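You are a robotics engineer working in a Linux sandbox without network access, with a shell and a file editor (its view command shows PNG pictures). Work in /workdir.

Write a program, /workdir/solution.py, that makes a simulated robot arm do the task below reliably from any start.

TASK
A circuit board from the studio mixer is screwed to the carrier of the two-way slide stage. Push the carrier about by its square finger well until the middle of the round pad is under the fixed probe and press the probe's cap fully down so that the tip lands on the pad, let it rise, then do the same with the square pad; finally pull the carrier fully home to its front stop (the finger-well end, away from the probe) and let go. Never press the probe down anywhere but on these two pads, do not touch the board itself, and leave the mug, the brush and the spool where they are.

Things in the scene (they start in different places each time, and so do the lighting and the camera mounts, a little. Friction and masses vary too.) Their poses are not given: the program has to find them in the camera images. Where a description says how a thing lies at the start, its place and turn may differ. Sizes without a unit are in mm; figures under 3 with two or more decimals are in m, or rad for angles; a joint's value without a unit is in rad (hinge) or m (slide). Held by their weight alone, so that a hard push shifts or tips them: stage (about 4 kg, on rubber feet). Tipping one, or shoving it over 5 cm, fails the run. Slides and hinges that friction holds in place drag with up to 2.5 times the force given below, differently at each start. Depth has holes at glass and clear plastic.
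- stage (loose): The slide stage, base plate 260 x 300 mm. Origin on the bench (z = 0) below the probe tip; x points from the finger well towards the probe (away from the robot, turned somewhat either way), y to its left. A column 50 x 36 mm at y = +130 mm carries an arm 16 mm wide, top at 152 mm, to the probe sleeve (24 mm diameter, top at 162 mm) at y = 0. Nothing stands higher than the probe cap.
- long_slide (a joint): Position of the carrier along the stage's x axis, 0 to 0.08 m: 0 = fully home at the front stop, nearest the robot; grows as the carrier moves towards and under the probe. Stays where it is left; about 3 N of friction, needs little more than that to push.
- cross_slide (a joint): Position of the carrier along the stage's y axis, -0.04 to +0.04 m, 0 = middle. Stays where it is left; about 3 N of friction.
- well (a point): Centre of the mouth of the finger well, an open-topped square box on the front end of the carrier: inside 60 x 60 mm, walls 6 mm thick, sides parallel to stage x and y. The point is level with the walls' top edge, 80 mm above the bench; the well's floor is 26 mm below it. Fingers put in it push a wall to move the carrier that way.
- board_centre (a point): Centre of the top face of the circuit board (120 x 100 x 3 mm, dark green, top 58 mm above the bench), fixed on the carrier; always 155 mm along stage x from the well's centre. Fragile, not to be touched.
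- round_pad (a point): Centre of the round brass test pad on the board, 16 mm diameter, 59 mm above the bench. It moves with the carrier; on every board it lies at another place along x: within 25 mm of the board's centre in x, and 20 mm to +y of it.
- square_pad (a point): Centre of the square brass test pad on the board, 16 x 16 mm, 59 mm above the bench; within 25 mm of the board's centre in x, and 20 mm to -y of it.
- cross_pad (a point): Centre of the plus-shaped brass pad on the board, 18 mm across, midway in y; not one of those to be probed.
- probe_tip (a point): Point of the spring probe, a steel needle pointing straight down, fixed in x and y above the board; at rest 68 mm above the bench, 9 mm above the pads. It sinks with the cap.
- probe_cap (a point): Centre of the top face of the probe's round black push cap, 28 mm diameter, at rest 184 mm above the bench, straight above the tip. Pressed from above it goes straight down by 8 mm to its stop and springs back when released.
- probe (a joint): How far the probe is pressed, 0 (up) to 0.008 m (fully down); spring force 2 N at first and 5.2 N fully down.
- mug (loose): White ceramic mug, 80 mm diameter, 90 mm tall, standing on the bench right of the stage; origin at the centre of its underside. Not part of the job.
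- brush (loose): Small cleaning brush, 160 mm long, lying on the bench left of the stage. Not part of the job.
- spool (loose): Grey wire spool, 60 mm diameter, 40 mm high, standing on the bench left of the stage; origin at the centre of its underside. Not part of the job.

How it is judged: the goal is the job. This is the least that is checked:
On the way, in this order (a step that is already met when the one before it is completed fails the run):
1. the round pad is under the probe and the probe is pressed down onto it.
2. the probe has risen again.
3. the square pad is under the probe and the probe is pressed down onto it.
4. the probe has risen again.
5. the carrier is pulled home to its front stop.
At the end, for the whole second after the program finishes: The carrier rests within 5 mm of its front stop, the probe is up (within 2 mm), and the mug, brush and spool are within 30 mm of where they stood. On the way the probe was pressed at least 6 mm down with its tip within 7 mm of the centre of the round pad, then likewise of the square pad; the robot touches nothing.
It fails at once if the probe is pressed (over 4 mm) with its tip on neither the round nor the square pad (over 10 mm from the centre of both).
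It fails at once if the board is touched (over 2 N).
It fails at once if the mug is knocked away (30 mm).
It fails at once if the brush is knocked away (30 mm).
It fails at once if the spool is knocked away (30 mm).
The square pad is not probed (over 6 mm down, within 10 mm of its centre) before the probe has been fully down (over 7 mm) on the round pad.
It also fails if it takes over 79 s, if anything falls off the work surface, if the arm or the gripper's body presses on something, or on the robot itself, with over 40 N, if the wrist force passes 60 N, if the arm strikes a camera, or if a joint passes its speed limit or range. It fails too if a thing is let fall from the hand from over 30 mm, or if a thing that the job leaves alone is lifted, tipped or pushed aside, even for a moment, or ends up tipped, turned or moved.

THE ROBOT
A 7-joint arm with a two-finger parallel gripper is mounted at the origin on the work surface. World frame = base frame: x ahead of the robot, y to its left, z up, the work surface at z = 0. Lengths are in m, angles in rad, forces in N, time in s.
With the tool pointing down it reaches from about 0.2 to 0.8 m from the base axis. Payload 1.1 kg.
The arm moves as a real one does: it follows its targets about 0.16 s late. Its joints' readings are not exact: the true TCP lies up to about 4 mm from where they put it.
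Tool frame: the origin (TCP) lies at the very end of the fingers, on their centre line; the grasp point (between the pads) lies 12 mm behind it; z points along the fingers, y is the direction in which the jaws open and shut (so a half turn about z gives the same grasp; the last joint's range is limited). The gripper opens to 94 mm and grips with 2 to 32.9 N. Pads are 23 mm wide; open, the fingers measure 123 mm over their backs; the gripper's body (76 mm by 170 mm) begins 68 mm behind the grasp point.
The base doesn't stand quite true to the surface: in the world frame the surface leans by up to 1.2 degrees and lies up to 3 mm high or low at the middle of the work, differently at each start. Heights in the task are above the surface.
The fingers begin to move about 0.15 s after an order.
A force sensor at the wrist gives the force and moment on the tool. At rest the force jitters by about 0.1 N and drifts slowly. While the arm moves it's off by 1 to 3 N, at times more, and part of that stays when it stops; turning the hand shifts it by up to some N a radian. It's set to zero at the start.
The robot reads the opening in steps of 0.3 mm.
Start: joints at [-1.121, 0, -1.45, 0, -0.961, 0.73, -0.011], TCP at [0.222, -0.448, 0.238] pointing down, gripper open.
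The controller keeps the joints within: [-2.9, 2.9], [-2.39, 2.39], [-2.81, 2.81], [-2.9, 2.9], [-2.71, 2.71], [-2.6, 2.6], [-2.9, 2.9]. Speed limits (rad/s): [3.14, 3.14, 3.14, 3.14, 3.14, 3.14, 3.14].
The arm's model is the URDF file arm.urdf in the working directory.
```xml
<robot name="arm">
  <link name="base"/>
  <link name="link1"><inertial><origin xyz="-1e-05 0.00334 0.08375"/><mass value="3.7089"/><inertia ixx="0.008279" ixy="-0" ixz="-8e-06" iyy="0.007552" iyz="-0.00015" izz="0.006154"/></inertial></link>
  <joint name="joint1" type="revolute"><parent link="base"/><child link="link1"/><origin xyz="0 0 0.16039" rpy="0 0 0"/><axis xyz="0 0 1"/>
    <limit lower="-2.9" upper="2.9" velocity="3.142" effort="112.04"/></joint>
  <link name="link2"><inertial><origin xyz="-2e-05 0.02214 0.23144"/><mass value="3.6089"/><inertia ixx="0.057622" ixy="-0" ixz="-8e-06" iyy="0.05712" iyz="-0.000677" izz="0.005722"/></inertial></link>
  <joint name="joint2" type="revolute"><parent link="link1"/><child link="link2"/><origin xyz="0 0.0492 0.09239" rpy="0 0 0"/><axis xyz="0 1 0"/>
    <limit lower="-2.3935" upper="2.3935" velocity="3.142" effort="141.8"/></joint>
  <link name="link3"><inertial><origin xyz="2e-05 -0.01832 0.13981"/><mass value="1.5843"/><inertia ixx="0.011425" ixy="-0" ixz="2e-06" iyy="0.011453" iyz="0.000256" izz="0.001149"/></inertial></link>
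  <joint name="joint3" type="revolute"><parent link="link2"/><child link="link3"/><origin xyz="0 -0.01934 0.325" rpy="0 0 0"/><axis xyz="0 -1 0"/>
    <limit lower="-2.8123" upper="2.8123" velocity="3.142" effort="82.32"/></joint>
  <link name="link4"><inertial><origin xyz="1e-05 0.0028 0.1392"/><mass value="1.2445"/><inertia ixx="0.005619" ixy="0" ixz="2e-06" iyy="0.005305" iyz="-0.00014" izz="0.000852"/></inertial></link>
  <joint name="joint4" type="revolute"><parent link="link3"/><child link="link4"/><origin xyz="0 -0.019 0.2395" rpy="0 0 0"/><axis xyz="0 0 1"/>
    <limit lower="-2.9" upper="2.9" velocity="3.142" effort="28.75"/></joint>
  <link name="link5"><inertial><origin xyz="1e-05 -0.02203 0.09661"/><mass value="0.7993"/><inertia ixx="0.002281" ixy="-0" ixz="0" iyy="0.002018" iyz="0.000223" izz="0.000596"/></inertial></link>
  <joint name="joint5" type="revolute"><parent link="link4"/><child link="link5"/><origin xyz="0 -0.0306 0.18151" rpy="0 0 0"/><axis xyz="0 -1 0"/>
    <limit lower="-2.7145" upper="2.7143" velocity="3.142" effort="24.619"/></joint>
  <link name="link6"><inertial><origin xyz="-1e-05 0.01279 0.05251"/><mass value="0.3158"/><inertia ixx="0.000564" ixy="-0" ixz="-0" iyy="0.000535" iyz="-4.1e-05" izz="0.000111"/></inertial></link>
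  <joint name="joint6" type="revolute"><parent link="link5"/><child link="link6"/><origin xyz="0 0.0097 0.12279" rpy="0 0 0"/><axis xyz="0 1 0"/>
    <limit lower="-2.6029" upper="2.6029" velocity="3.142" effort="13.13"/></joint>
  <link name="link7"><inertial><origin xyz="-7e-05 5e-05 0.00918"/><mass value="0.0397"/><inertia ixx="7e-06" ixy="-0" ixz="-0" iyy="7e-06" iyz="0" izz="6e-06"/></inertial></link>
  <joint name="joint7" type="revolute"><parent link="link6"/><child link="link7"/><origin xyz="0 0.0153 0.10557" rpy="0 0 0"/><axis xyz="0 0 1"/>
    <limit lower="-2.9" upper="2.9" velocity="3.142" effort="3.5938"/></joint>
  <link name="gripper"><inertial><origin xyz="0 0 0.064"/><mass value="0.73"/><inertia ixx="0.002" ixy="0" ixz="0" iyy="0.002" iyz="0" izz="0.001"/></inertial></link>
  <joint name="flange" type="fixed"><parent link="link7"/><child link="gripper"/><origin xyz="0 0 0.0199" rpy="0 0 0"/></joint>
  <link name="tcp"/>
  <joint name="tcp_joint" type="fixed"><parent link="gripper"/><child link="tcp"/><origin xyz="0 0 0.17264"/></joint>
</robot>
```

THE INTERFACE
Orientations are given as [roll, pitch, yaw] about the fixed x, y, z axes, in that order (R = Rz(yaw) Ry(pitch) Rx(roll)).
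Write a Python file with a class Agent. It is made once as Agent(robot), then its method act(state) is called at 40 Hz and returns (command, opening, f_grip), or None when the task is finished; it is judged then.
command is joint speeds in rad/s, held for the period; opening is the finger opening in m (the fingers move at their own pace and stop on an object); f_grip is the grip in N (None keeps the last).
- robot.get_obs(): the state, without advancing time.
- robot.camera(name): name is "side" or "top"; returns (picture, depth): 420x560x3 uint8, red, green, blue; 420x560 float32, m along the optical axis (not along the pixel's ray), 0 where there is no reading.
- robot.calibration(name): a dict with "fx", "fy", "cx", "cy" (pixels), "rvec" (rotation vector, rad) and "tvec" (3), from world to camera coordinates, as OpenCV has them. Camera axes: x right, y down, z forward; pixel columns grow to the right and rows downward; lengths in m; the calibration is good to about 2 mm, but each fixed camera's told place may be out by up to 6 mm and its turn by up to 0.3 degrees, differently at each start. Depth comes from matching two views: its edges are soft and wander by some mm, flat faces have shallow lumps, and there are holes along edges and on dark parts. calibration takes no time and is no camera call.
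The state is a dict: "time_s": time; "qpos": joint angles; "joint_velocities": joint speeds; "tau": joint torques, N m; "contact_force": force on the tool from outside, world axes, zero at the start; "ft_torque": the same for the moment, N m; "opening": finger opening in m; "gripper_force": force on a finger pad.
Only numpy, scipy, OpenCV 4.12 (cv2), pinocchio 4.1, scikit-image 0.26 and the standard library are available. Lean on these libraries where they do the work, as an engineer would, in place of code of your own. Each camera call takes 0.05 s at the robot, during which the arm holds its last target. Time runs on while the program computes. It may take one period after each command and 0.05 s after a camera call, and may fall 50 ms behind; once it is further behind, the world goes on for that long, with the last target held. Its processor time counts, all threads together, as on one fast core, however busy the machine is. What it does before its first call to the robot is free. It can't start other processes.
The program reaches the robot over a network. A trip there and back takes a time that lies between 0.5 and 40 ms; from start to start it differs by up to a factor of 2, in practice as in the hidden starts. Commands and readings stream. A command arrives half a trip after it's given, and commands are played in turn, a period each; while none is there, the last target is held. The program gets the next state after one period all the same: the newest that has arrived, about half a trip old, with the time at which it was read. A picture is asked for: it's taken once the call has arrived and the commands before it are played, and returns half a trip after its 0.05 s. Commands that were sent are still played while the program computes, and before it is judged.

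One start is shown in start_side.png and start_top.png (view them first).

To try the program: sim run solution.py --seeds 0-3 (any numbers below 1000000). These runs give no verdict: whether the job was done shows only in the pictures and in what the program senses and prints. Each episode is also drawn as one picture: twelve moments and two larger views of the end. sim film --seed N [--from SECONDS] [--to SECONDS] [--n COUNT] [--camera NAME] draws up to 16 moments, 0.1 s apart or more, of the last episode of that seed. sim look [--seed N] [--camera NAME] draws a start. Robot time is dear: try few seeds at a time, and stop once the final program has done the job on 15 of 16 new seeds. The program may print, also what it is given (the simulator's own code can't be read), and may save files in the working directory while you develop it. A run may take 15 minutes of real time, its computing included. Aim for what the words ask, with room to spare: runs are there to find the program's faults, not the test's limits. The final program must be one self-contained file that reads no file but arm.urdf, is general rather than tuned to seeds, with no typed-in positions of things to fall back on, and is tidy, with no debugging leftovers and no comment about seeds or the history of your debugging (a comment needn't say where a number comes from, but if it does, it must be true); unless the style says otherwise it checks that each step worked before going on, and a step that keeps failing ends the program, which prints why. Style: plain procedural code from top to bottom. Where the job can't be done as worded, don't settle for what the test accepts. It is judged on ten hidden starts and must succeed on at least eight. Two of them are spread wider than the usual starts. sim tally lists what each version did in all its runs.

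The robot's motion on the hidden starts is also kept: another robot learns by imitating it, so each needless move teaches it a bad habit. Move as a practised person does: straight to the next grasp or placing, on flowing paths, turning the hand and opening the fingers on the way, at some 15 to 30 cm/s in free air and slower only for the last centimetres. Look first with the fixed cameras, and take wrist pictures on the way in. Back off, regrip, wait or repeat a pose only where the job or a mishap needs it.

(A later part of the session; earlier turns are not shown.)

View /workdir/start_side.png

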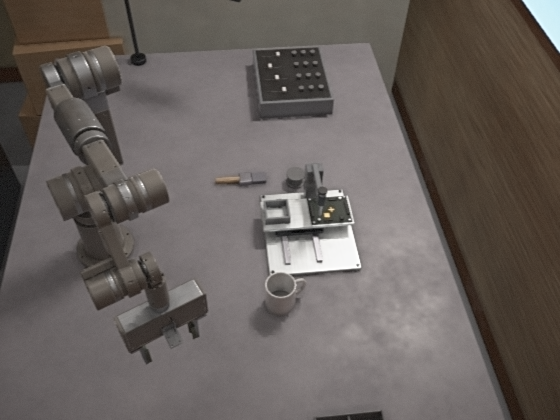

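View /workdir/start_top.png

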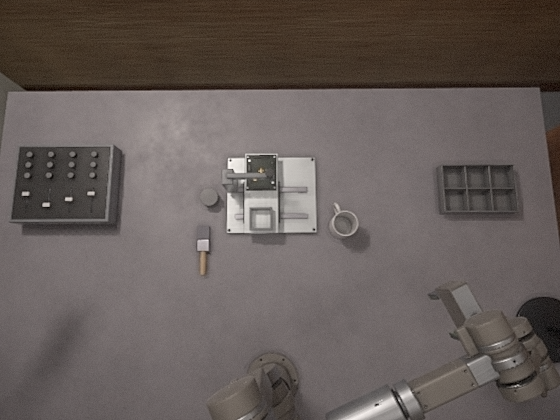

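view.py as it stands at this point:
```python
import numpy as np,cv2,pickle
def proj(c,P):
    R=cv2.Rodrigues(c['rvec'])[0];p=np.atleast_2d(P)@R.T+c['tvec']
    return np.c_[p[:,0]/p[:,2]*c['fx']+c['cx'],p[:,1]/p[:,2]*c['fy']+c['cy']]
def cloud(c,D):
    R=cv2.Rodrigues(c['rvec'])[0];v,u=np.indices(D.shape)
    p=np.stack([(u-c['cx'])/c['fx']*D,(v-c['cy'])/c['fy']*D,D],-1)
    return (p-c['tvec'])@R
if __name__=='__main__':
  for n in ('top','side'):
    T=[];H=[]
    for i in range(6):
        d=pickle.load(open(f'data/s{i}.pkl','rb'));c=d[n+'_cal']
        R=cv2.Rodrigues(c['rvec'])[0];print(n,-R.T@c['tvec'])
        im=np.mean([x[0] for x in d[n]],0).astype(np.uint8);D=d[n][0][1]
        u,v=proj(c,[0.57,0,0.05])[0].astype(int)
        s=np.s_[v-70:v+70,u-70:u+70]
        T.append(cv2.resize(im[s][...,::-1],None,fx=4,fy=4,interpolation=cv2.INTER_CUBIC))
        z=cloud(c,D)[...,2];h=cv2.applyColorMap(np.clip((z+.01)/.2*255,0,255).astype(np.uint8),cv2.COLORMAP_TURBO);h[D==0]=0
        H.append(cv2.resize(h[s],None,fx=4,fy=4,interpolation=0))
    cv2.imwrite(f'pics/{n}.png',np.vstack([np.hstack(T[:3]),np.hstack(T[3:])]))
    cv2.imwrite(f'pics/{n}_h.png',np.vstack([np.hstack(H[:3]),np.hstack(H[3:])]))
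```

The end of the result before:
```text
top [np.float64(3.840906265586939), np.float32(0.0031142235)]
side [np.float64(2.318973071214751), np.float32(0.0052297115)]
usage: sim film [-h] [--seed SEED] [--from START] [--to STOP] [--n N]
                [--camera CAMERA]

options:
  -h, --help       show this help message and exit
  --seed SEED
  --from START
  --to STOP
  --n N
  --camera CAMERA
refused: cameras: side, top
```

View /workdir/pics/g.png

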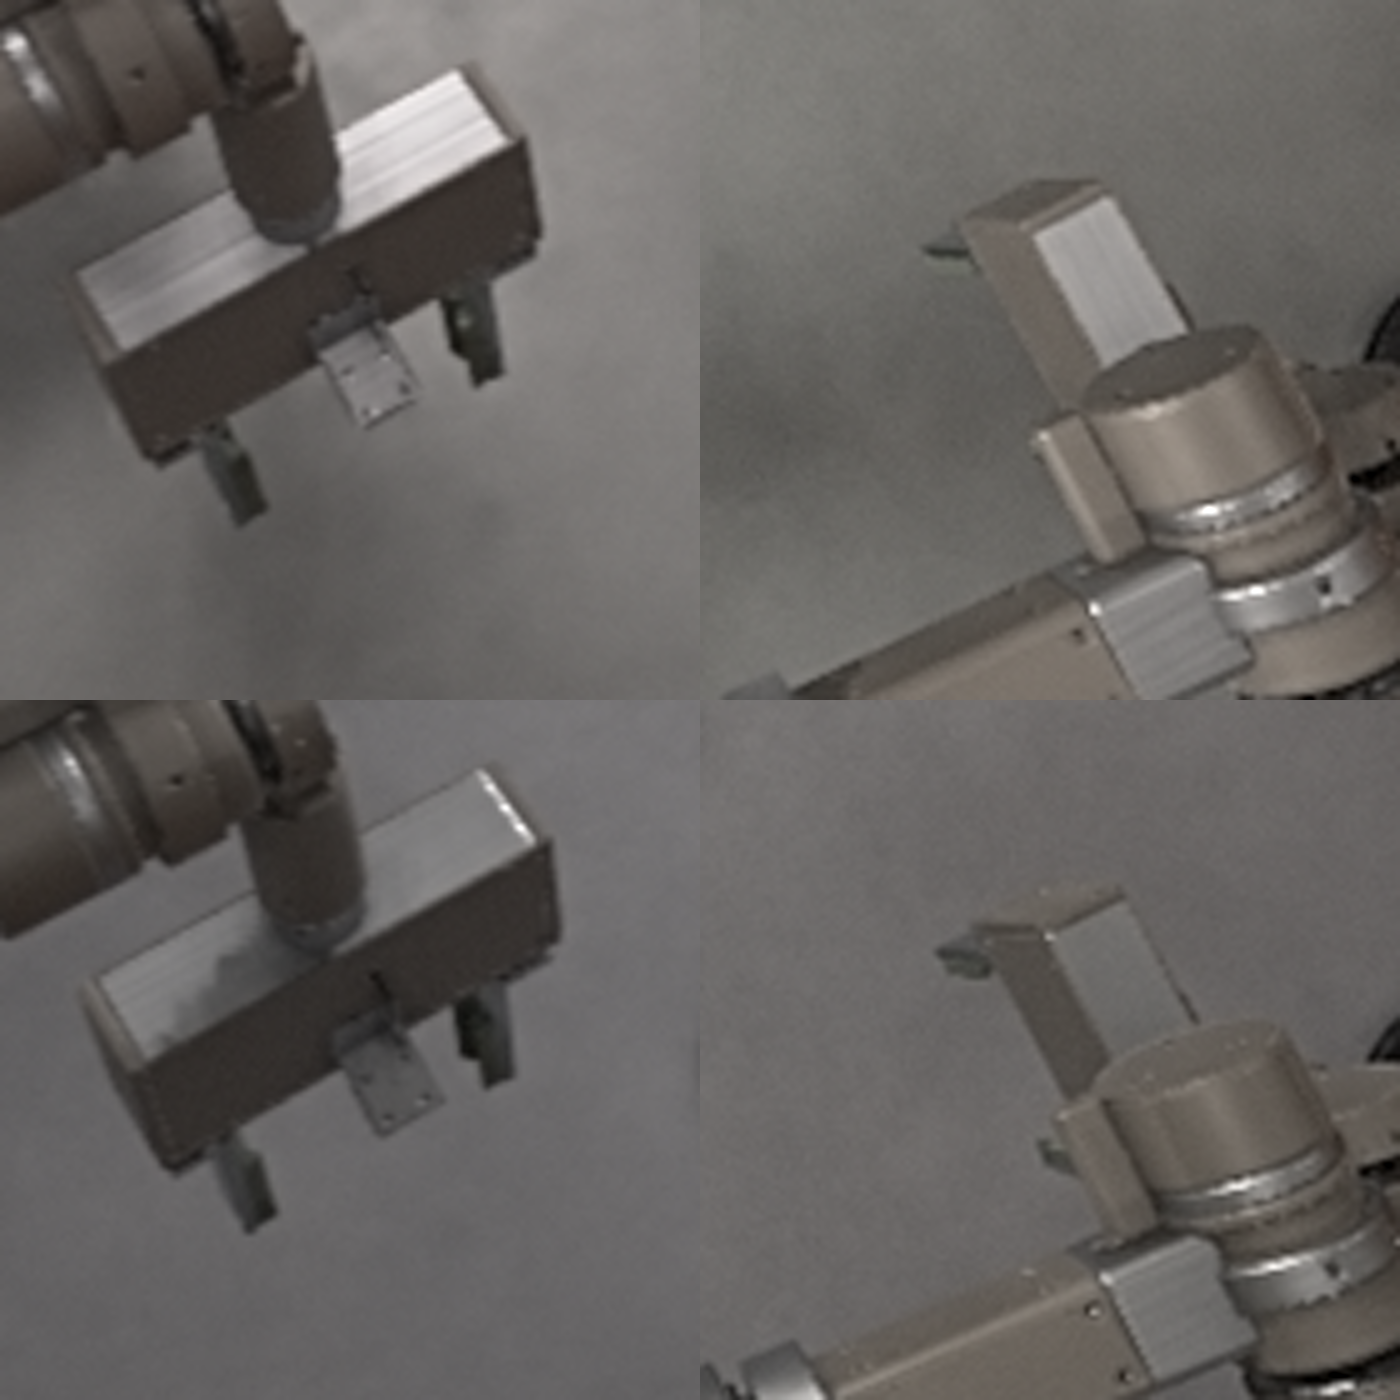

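```bash
cd /workdir; cat > p0.py <<'E'
from view import *
from scipy.optimize import least_squares
import time
def rz(a): return np.array([[np.cos(a),-np.sin(a),0],[np.sin(a),np.cos(a),0],[0,0,1]])
def plane(P):
    P=P[::3,::3].reshape(-1,3)
    P=P[(P[:,0]>.15)&(P[:,0]<.85)&(abs(P[:,1])<.5)&(abs(P[:,2])<.04)]
    A=np.c_[P[:,:2],np.ones(len(P))];k=np.ones(len(P),bool)
    for t in (.015,.01,.007,.007,.007):
        c=np.linalg.lstsq(A[k],P[k,2],rcond=None)[0];k=abs(A@c-P[:,2])<t
    return c
def frame(c,x,y,yaw):
    n=np.array([-c[0],-c[1],1]);n/=np.linalg.norm(n)
    ex=rz(yaw)[:,0];ex=ex-n*(n@ex);ex/=np.linalg.norm(ex)
    return np.c_[ex,np.cross(n,ex),n],np.array([x,y,c@[x,y,1]])
def rect(im,cal,F,z,x0,x1,y0,y1,s=.001):
    X,Y=np.meshgrid(np.arange(x0,x1+s/2,s),np.arange(y0,y1+s/2,s))
    uv=proj(cal,np.stack([X,Y,0*X+z],-1).reshape(-1,3)@F[0].T+F[1]).astype(np.float32).reshape(*X.shape,2)
    return cv2.remap(im,uv,None,cv2.INTER_CUBIC)
def coarse(P,c):
    P=P.reshape(-1,3);h=P[:,2]-P[:,:2]@c[:2]-c[2]
    k=(h>.12)&(h<.2)&(P[:,0]>.35)&(P[:,0]<.9)&(abs(P[:,1])<.45)&(P[:,1]>-.3)
    Q=P[k];h=h[k];cap=Q[h>.17].mean(0);col=Q[np.linalg.norm(Q[:,:2]-cap[:2],axis=1)>.1].mean(0)
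    return cap[0],cap[1],np.arctan2(*(col-cap)[1::-1])-np.pi/2
if __name__=='__main__':
  out=[]
  for i in range(6):
    d=pickle.load(open(f'data/s{i}.pkl','rb'));r=[]
    for n in ('top','side'):
        cal=d[n+'_cal'];P=cloud(cal,np.median([x[1] for x in d[n]],0));c=plane(P)
        if n=='top':p=coarse(P,c)
        print(i,n,np.degrees(c[:2]).round(2),(c@[.5,0,1]*1e3).round(1),np.round(p,3))
        im=np.mean([x[0] for x in d[n]],0).astype(np.uint8)
        r.append(rect(im,cal,frame(c,*p),.012,-.25,.15,-.2,.2)[::-1,:,::-1])
    out.append(np.vstack(r))
  cv2.imwrite('pics/r.png',np.vstack([np.hstack(out[:3]),np.hstack(out[3:])]))
E
python p0.py
```

View /workdir/pics/r.png

```text
0 top [-0.06  0.74] -0.7 [ 0.597 -0.003 -0.234]
0 side [-0.23  0.78] 9.5 [ 0.597 -0.003 -0.234]
1 top [-1.03  0.23] -0.9 [0.679 0.039 0.014]
1 side [-1.09 -0.03] -1.6 [0.679 0.039 0.014]
2 top [0.39 0.8 ] -3.8 [ 0.643 -0.013 -0.532]
2 side [0.41 0.9 ] 2.4 [ 0.643 -0.013 -0.532]
3 top [1.1  0.14] 2.7 [ 0.629 -0.032 -0.162]
3 side [1.13 0.05] -7.1 [ 0.629 -0.032 -0.162]
4 top [-0.79 -0.22] 3.6 [ 0.596  0.004 -0.346]
4 side [-0.77  0.  ] 2.4 [ 0.596  0.004 -0.346]
5 top [-0.03  1.05] -0.2 [0.612 0.202 0.308]
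5 side [-0.02  1.34] -1.0 [0.612 0.202 0.308]
```

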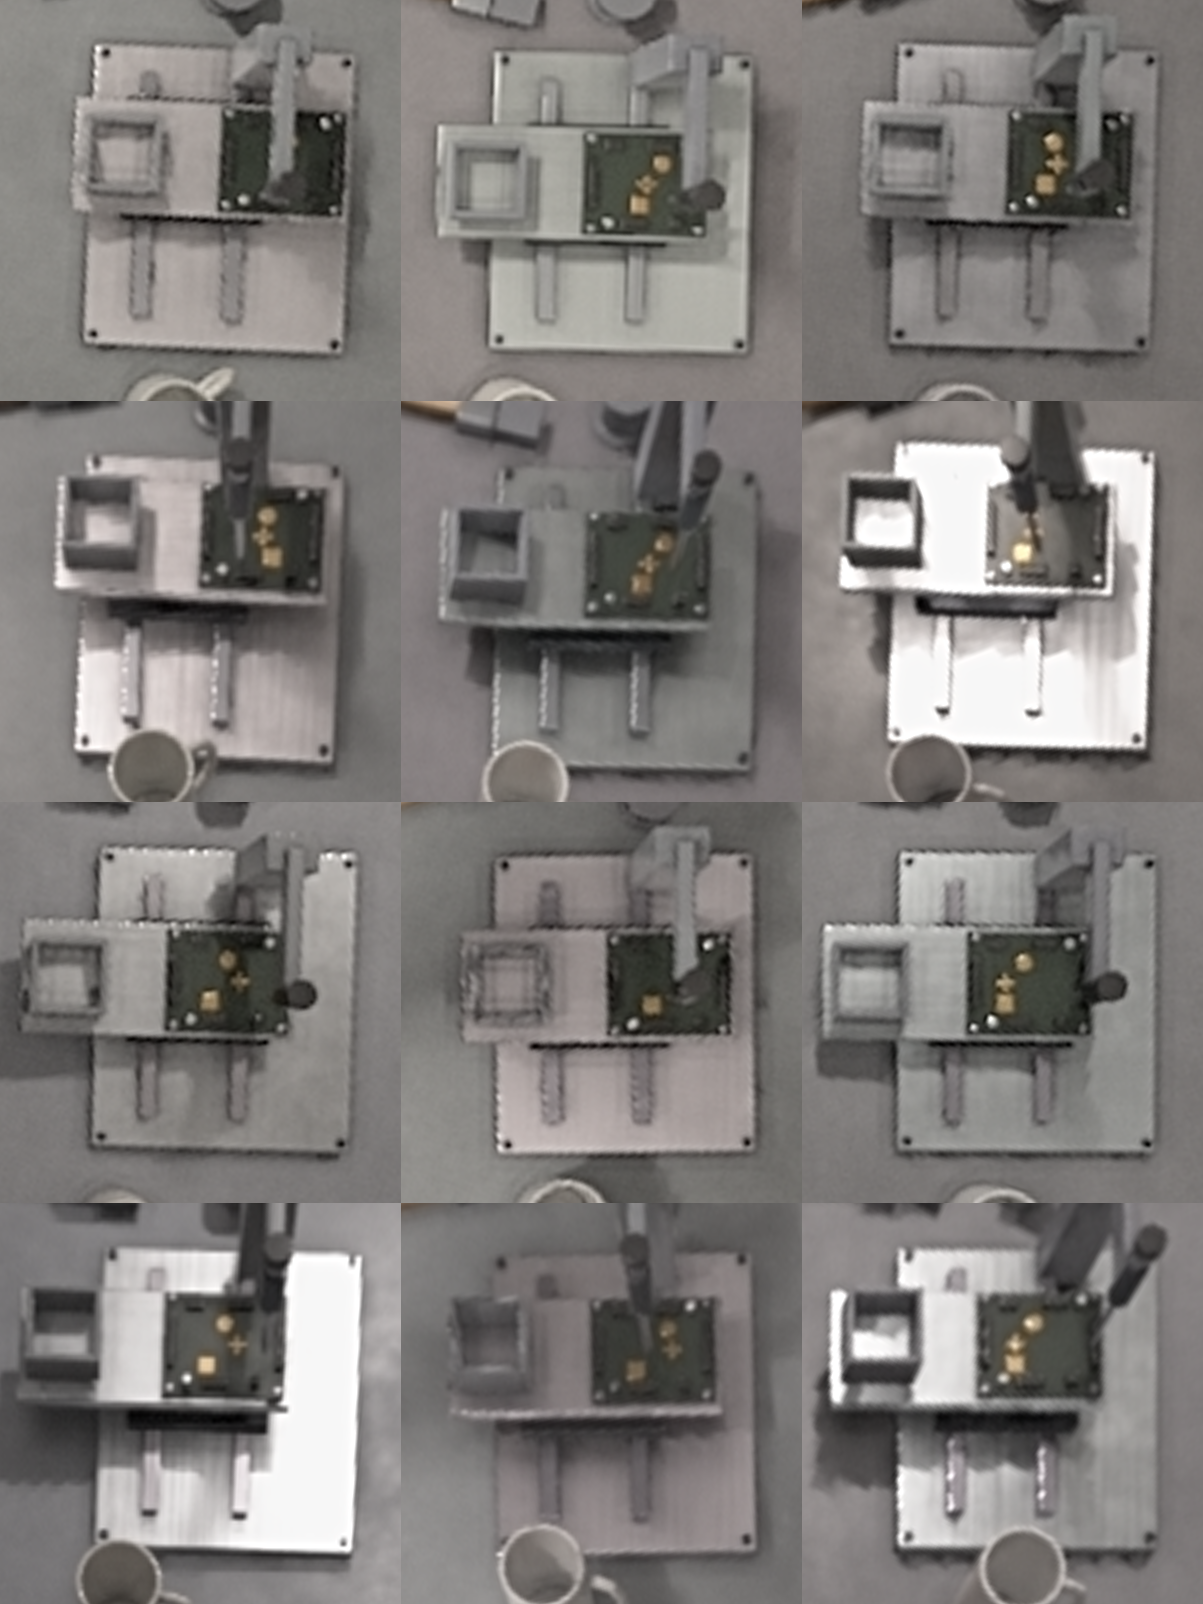

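```bash
cd /workdir; cat > per.py <<'E'
import cv2
import numpy as np
from scipy.optimize import least_squares
from scipy.spatial.transform import Rotation

MM = 0.001
SCREWS = np.array([[x, y, 0.012] for x in (-0.15, 0.09) for y in (-0.14, 0.14)])
BOARD_Z, PAD_Z, RIM_Z, CAP_Z = 0.058, 0.059, 0.080, 0.184
PAD_Y = {"round": 0.02, "square": -0.02}
# Blocks that can hide the board: centre x, y, half sizes x, y, bottom, top.
GANTRY = [(0, 0.13, 0.025, 0.018, 0.012, 0.152), (0, 0.065, 0.008, 0.065, 0.13, 0.152),
          (0, 0, 0.012, 0.012, 0.11, 0.184), (0, 0, 0.002, 0.002, 0.068, 0.11)]


class Failure(Exception):
    """A step could not be done; the message says why."""


def turn(yaw):
    return Rotation.from_euler("z", yaw).as_matrix()


def photograph(robot, name, count=1):
    shots = [robot.camera(name) for _ in range(count)]
    return np.mean([s[0] for s in shots], axis=0, dtype=np.float32), shots[0][1]


def make_view(cal):
    return {"K": np.array([[cal["fx"], 0, cal["cx"]], [0, cal["fy"], cal["cy"]], [0, 0, 1]]),
            "cam_R": cv2.Rodrigues(np.asarray(cal["rvec"], float))[0], "cam_t": np.asarray(cal["tvec"], float)}


def point_cloud(view, depth):
    v, u = np.nonzero(depth)
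    rays = np.c_[u, v, np.ones(len(u))] @ np.linalg.inv(view["K"]).T
    points = (rays * depth[v, u, None] - view["cam_t"]) @ view["cam_R"]
    return points[(points[:, 0] > 0.15) & (points[:, 0] < 0.95) & (abs(points[:, 1]) < 0.6)]


def fit_bench(points):
    points = points[abs(points[:, 2]) < 0.04][::7]
    rows = np.c_[points[:, :2], np.ones(len(points))]
    keep = np.ones(len(points), bool)
    for band in (0.015, 0.01, 0.008, 0.008, 0.008):
        bench = np.linalg.lstsq(rows[keep], points[keep, 2], rcond=None)[0]
        keep = abs(rows @ bench - points[:, 2]) < band
    return bench


def stand_on(bench, x, y, yaw):
    lean = Rotation.from_rotvec([bench[1], -bench[0], 0]).as_matrix()
    return lean @ turn(yaw), np.array([x, y, bench @ [x, y, 1]])


def find_gantry(points, bench):
    cell = 0.004
    height = points[:, 2] - points[:, :2] @ bench[:2] - bench[2]
    corner = points[:, :2].min(axis=0)
    index = ((points[:, :2] - corner) / cell + 0.5).astype(int)
    grid = np.zeros(index.max(axis=0) + 1, np.float32)
    np.maximum.at(grid, tuple(index.T), np.clip(height, 0, 0.25))
    grid = cv2.morphologyEx(grid, cv2.MORPH_CLOSE, np.ones((3, 3)))
    offsets = np.stack(np.mgrid[-45:46, -45:46], axis=-1) * cell
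    grid = np.pad(grid, 45)
    best = (0,)
    for yaw in np.radians(np.arange(-60, 61, 4)):
        x, y = np.moveaxis(offsets @ turn(yaw)[:2, :2], -1, 0)
        model = np.zeros(x.shape, np.float32)
        model[(abs(x + 0.07) < 0.13) & (abs(y) < 0.055)] = 0.04
        for cx, cy, hx, hy, _, top in GANTRY[:3]:
            model[(abs(x - cx) < hx + cell / 2) & (abs(y - cy) < hy + cell / 2)] = top
        _, score, _, (j, i) = cv2.minMaxLoc(cv2.matchTemplate(grid, model, cv2.TM_CCOEFF_NORMED))
        best = max(best, (score, *(corner + cell * np.array([i, j])), yaw))
    print('gantry',np.round(best,3))
    if best[0] < 0.4:
        raise Failure("the stage is not in sight")
    return best[1:]


def to_pixels(view, R, t, points):
    p = ((points @ R.T + t) @ view["cam_R"].T + view["cam_t"]) @ view["K"].T
    return p[:, :2] / p[:, 2:]


def rectify(view, picture, centre, half):
    """Picture of the stage's level plane through centre; 1 mm a pixel, rows along x, columns along y."""
    R, t = view["cam_R"] @ view["R"], view["cam_R"] @ view["t"] + view["cam_t"]
    corner = np.asarray(centre) - [half[0] * MM, half[1] * MM, 0]
    warp = view["K"] @ np.c_[R[:, 1] * MM, R[:, 0] * MM, R @ corner + t]
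    return cv2.warpPerspective(picture, warp, (2 * half[1] + 1, 2 * half[0] + 1),
                               flags=cv2.INTER_CUBIC | cv2.WARP_INVERSE_MAP, borderMode=cv2.BORDER_REPLICATE)


def peak(score):
    """Height of the highest peak and its offset from the middle of the map, in m."""
    at = np.array(np.unravel_index(score.argmax(), score.shape))
    offset = at - (np.array(score.shape) - 1) / 2
    for axis, line in enumerate((score[:, at[1]], score[at[0]])):
        if 0 < at[axis] < len(line) - 1:
            a, b, c = line[at[axis] - 1:at[axis] + 2]
            offset[axis] += 0.5 * (a - c) / min(a - 2 * b + c, -1e-9)
    return score.max(), offset * MM


def screw_score(view, grey, centre, reach):
    radius = np.hypot(*np.mgrid[-8:9, -8:9])
    spot = -np.exp(-(radius / 4.5) ** 2).astype(np.float32)
    patch = rectify(view, grey, centre, (reach + 8, reach + 8))
    contrast = cv2.matchTemplate(patch, spot - spot.mean(), cv2.TM_CCORR) / (spot.var() * spot.size)
    contrast /= cv2.blur(patch, (17, 17))[8:-8, 8:-8] + 1
    return cv2.matchTemplate(patch, spot, cv2.TM_CCOEFF_NORMED) * np.clip(contrast / 0.25, 0, 1)


def fit_stage(view, picture, reach):
    grey = picture.mean(axis=2)
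    maps = [cv2.dilate(np.maximum(screw_score(view, grey, s, 2 * reach), 0) ** 2, np.ones((3, 3))) for s in SCREWS]
    best = (-1,)
    for yaw in np.linspace(-1, 1, 2 * reach + 1) * reach * MM / 0.21:
        turned = SCREWS @ turn(yaw).T
        shifts = np.rint((turned - SCREWS)[:, :2] / MM).astype(int) + reach
        score, offset = peak(sum(m[i:i + 2 * reach + 1, j:j + 2 * reach + 1] for m, (i, j) in zip(maps, shifts)))
        if score > best[0]:
            best = score, turned + [*offset, 0]
    found = [peak(screw_score(view, grey, s, 4)) for s in best[1]]
    seen = np.array([score > 0.6 for score, _ in found])
    if seen.sum() < 2:
        raise Failure("the base plate's screws are not in sight")
    R, t = view["R"], view["t"]
    pixels = to_pixels(view, R, t, best[1] + [[*offset, 0] for _, offset in found])[seen]

    def moved(p):
        return R @ Rotation.from_rotvec(p[3:]).as_matrix(), t + R @ p[:3]

    def misfit(p):
        return np.r_[(to_pixels(view, *moved(p), SCREWS[seen]) - pixels).ravel() / 0.2, p[2] / 0.003, p[3:5] / 0.002]

    fit = least_squares(misfit, np.zeros(6), x_scale=0.01, loss="soft_l1")
    print('screws',np.round([f[0] for f in found],2),np.round(fit.fun,1),np.round(fit.x*1e3,1))
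    view["R"], view["t"] = moved(fit.x)


def in_sight(view, centre, half):
    eye = view["R"].T @ (-view["cam_R"].T @ view["cam_t"] - view["t"])
    mask = np.ones((2 * half[0] + 1, 2 * half[1] + 1), np.float32)
    for cx, cy, hx, hy, bottom, top in GANTRY:
        corners = np.array([[cx + i * hx, cy + j * hy, z] for i in (-1, 1) for j in (-1, 1)
                            for z in (max(bottom, centre[2]), top)])
        cast = eye + (corners - eye) * (centre[2] - eye[2]) / (corners[:, 2:] - eye[2])
        outline = np.rint((cast - centre)[:, :2] / MM + half).astype(np.int32)
        cv2.fillConvexPoly(mask, cv2.convexHull(outline[:, ::-1].copy()), 0)
    return mask


def board_score(view, picture, guess, reach):
    centre, half = np.array([*guess, BOARD_Z]), (reach + 66, reach + 56)
    light = np.log(np.maximum(rectify(view, picture[..., 2].copy(), centre, half), 10))
    light = cv2.GaussianBlur(light, (0, 0), 1.2)
    mask = cv2.erode(in_sight(view, centre, half), np.ones((7, 7)))
    score = 0
    for axis, slope in enumerate(np.gradient(light)):
        edges = np.zeros((133, 113), np.float32)
        if axis == 0:
            edges[6, 8:-8], edges[-7, 8:-8] = -1, 1
        else:
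            edges[8:-8, 6], edges[8:-8, -7] = -1, 1
        score = score + cv2.matchTemplate(np.tanh(slope / 0.15) * mask, edges, cv2.TM_CCORR) / 428
    return score


def find_pad(view, picture, name, guess, reach):
    centre, half = np.array([*guess, PAD_Z]), (reach[0] + 12, reach[1] + 11)
    patch = rectify(view, picture, centre, half)
    x, y = np.mgrid[-12:13, -11:12]
    size = np.hypot(x, y) if name == "round" else np.maximum(abs(x), abs(y))
    shape = cv2.GaussianBlur(np.clip(8.5 - size, 0, 1).astype(np.float32), (0, 0), 1.5)
    brass = patch[..., 0] - 0.7 * patch[..., 2]
    score, offset = peak(cv2.matchTemplate(brass, shape, cv2.TM_CCOEFF_NORMED))
    at = centre + [*offset, 0]
    vis = in_sight(view, at, (8, 8)).mean()
    col = rectify(view, picture, at, (4, 4)).mean(axis=(0, 1))
    return at[:2], score, vis, col
E
cat > t1.py <<'E'
from per import *
import pickle,time,sys,glob
out=[]
for i in range(6):
    d=pickle.load(open(f'data/s{i}.pkl','rb'));V={};I={};t0=time.process_time()
    print('---',i)
    for n in ('top','side'):
        v=V[n]=make_view(d[n+'_cal']);I[n]=np.mean([x[0] for x in d[n][:2]],0,dtype=np.float32)
        P=point_cloud(v,d[n][0][1]);b=fit_bench(P)
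        if n=='top':p=find_gantry(P,b)
        else: p=(*V['top']['t'][:2],np.arctan2(V['top']['R'][1,0],V['top']['R'][0,0]))
        v['R'],v['t']=stand_on(b,*p);fit_stage(v,I[n],28)
    r=[]
    for n in V:
        v=V[n];s,B=peak(board_score(v,I[n],(0,0),55));print(n,'t',v['t'].round(4),'board',s.round(2),(B*1e3).round(1))
        for k in PAD_Y:
            at,sc,vis,col=find_pad(v,I[n],k,B+[0,PAD_Y[k]],(28,4));print('   ',k,(at*1e3).round(1),((at-B)*1e3).round(1),sc.round(2),vis.round(2),col.round())
        for z in (CAP_Z,PAD_Z):
            h=35 if z==CAP_Z else 70;k=280/(2*h+1)
            im=rectify(v,I[n],(0,0,z),(h,h))
            im=cv2.resize(np.clip(im*1.5,0,255).astype(np.uint8)[...,::-1],(280,280),interpolation=cv2.INTER_CUBIC)
            if z==CAP_Z:cv2.circle(im,(279,279),int(28*k),(0,0,255),1,shift=1)
            else:
                m=cv2.resize(in_sight(v,np.array([0,0,z]),(h,h)),(280,280),interpolation=0).astype(np.uint8)
                cv2.drawContours(im,cv2.findContours(1-m,0,1)[0],-1,(0,0,255))
            r.append(im)
    out.append(np.hstack(r));print(time.process_time()-t0)
cv2.imwrite('pics/r.png',np.vstack(out))
E
OMP_NUM_THREADS=1 python t1.py
```

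View /workdir/pics/r.png

```text
--- 0
gantry [ 0.739  0.602  0.    -0.209]
screws [0.94 0.91 0.91 0.95] [ 0.1 -0.4 -0.2  0.1 -0.6  0.1  0.9  0.2  1.   0.  -0.1] [ -5.2  -3.5   3.1   0.1  -0.2 -69.1]
screws [0.97 0.75 0.94 0.92] [-0.5 -0.1 -0.2 -0.3  0.7  0.3  0.1  0.  -1.3 -0.1 -0.2] [-9.3 -3.1 -4.  -0.2 -0.3  2.9]
top t [ 0.5961 -0.0024  0.0022] board 0.77 [19.3 33.9]
    round [22.4 55.7] [ 3.1 21.7] 0.54 0.0 [140. 138. 134.]
    square [34.2 11.1] [ 14.9 -22.9] 0.6 0.0 [65. 63. 60.]
side t [ 0.5863 -0.0028  0.0051] board 0.65 [19.9 30.6]
    round [24.1 51. ] [ 4.2 20.4] 0.93 1.0 [159. 141. 115.]
    square [29.8 12.2] [  9.9 -18.5] 0.95 1.0 [164. 143. 112.]
0.16544113500000002
--- 1
gantry [0.829 0.682 0.04  0.   ]
screws [0.96 0.88 0.86 0.91] [ 0.2 -0.3 -1.   0.6 -0.1 -0.2  0.7 -0.1 -0.4  0.1 -0. ] [-2.1 -3.3 -1.1  0.1 -0.1 -6.7]
screws [0.35 0.83 0.88 0.94] [-0.1 -0.1  0.1  0.3 -0.  -0.2 -0.4 -0.2 -0.1] [  4.4 -11.7  -1.2  -0.4  -0.1  -0.5]
top t [ 0.6799  0.0367 -0.0051] board 0.52 [-21.2  15.7]
    round [-5.9 35.6] [15.2 19.9] 0.97 1.0 [165. 147. 119.]
    square [-26.7  -3.9] [ -5.5 -19.6] 0.95 1.0 [174. 151. 118.]
side t [ 0.6842  0.025  -0.0071] board 0.48 [-20.9  11.4]
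    round [-6.6 33.3] [14.3 21.9] 0.91 0.96 [133. 118.  98.]
    square [-26.9  -4.6] [ -6.1 -16. ] 0.91 1.0 [132. 112.  88.]
0.143788225
--- 2
gantry [ 0.74   0.646 -0.012 -0.559]
screws [0.97 0.98 0.96 0.96] [ 0.3 -0.4 -0.  -0.1 -0.7  0.1  0.3  0.5  1.4  0.  -0.1] [-0.3 -1.3  4.1  0.1 -0.2 -6.7]
screws [0.84 0.21 0.92 0.68] [-0.5 -0.3  0.5  0.4  0.  -0.2 -0.8 -0.  -0.1] [-3.8  5.1 -2.3 -0.1 -0.2  3.1]
top t [ 0.645  -0.0129  0.0013] board 0.71 [ 2.3 26.9]
    round [-13.7  47.7] [-16.   20.8] 0.95 1.0 [172. 153. 123.]
    square [-20.1   7.4] [-22.3 -19.5] 0.96 1.0 [167. 146. 113.]
side t [ 0.6445 -0.0065  0.0013] board 0.57 [ 4.  25.3]
    round [-0.7 41.8] [-4.7 16.5] 0.57 0.41 [137. 130. 123.]
    square [-19.1   6.6] [-23.1 -18.7] 0.96 1.0 [258. 250. 206.]
0.13409991199999993
--- 3
gantry [ 0.803  0.63  -0.032 -0.209]
screws [0.92 0.92 0.92 0.84] [ 0.4  0.3 -0.1  0.3 -0.1  0.2 -0.2 -1.  -0.9 -0.1  0.1] [ 3.9  1.5 -2.8 -0.2  0.1 17.7]
screws [0.86 0.81 0.89 0.54] [-0.4 -0.3 -0.1  0.2  0.6  0.1 -0.4  0.2 -0. ] [ 1.7  3.5 -1.1  0.3 -0.1 -0.4]
top t [ 0.6342 -0.0313  0.0024] board 0.59 [-37.4  16.3]
    round [-39.6  36.6] [-2.2 20.4] 0.97 1.0 [126. 112.  90.]
    square [-54.9  -2.2] [-17.4 -18.5] 0.96 1.0 [160. 141. 110.]
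side t [ 0.6366 -0.0282 -0.0052] board 0.66 [-37.4  13.6]
    round [-38.7  34.9] [-1.3 21.2] 0.97 1.0 [180. 163. 137.]
    square [-54.2  -4.8] [-16.8 -18.5] 0.97 1.0 [227. 203. 167.]
0.13430420200000004
--- 4
gantry [ 0.835  0.602  0.004 -0.349]
screws [0.93 0.92 0.86 0.87] [ 0.1  0.4 -0.3  0.1  0.3 -0.3 -0.1 -0.2 -1.4 -0.   0. ] [-0.6 -2.5 -4.2 -0.   0.1 13.9]
screws [0.6  0.94 0.95 0.84] [ 0.4  0.1  0.   0.  -0.5 -0.   0.4  0.   0. ] [-2.6  2.2  1.1  0.1  0.   6. ]
top t [ 0.6005  0.0018 -0.0022] board 0.75 [ 2.8 13.6]
    round [19.8 36. ] [17.  22.3] 0.63 0.0 [140. 139. 138.]
    square [-13.7  -6.5] [-16.5 -20.1] 0.97 1.0 [138. 121.  93.]
side t [0.5988 0.0047 0.0021] board 0.55 [ 3.9 11.5]
    round [18.8 30.7] [15.  19.2] 0.92 1.0 [115. 103.  85.]
    square [-12.9  -8. ] [-16.8 -19.5] 0.96 1.0 [116. 102.  83.]
0.13485176199999993
--- 5
gantry [0.808 0.618 0.204 0.279]
screws [0.95 0.96 0.89 0.92] [ 0.6 -0.2 -0.6  0.1  0.1  0.1 -0.1  0.1 -0.6 -0.1 -0.1] [-0.  -0.6 -1.9 -0.1 -0.1 19.7]
screws [0.92 0.72 0.89 0.55] [ 0.6  0.2  0.4 -0.2 -1.7  0.1  1.1 -0.1 -0. ] [-0.5  4.4  3.2 -0.3 -0.   6.8]
top t [0.6181 0.2034 0.0015] board 0.64 [-41.  14.]
    round [-46.9  34.7] [-5.8 20.7] 0.97 1.0 [169. 153. 123.]
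    square [-64.3  -4.5] [-23.3 -18.5] 0.95 1.0 [172. 152. 117.]
side t [0.6164 0.2075 0.0062] board 0.56 [-41.2  11.8]
    round [-48.2  33. ] [-7.  21.2] 0.94 1.0 [202. 185. 157.]
    square [-65.4  -5.5] [-24.2 -17.3] 0.94 1.0 [205. 181. 147.]
0.13393483099999992
```

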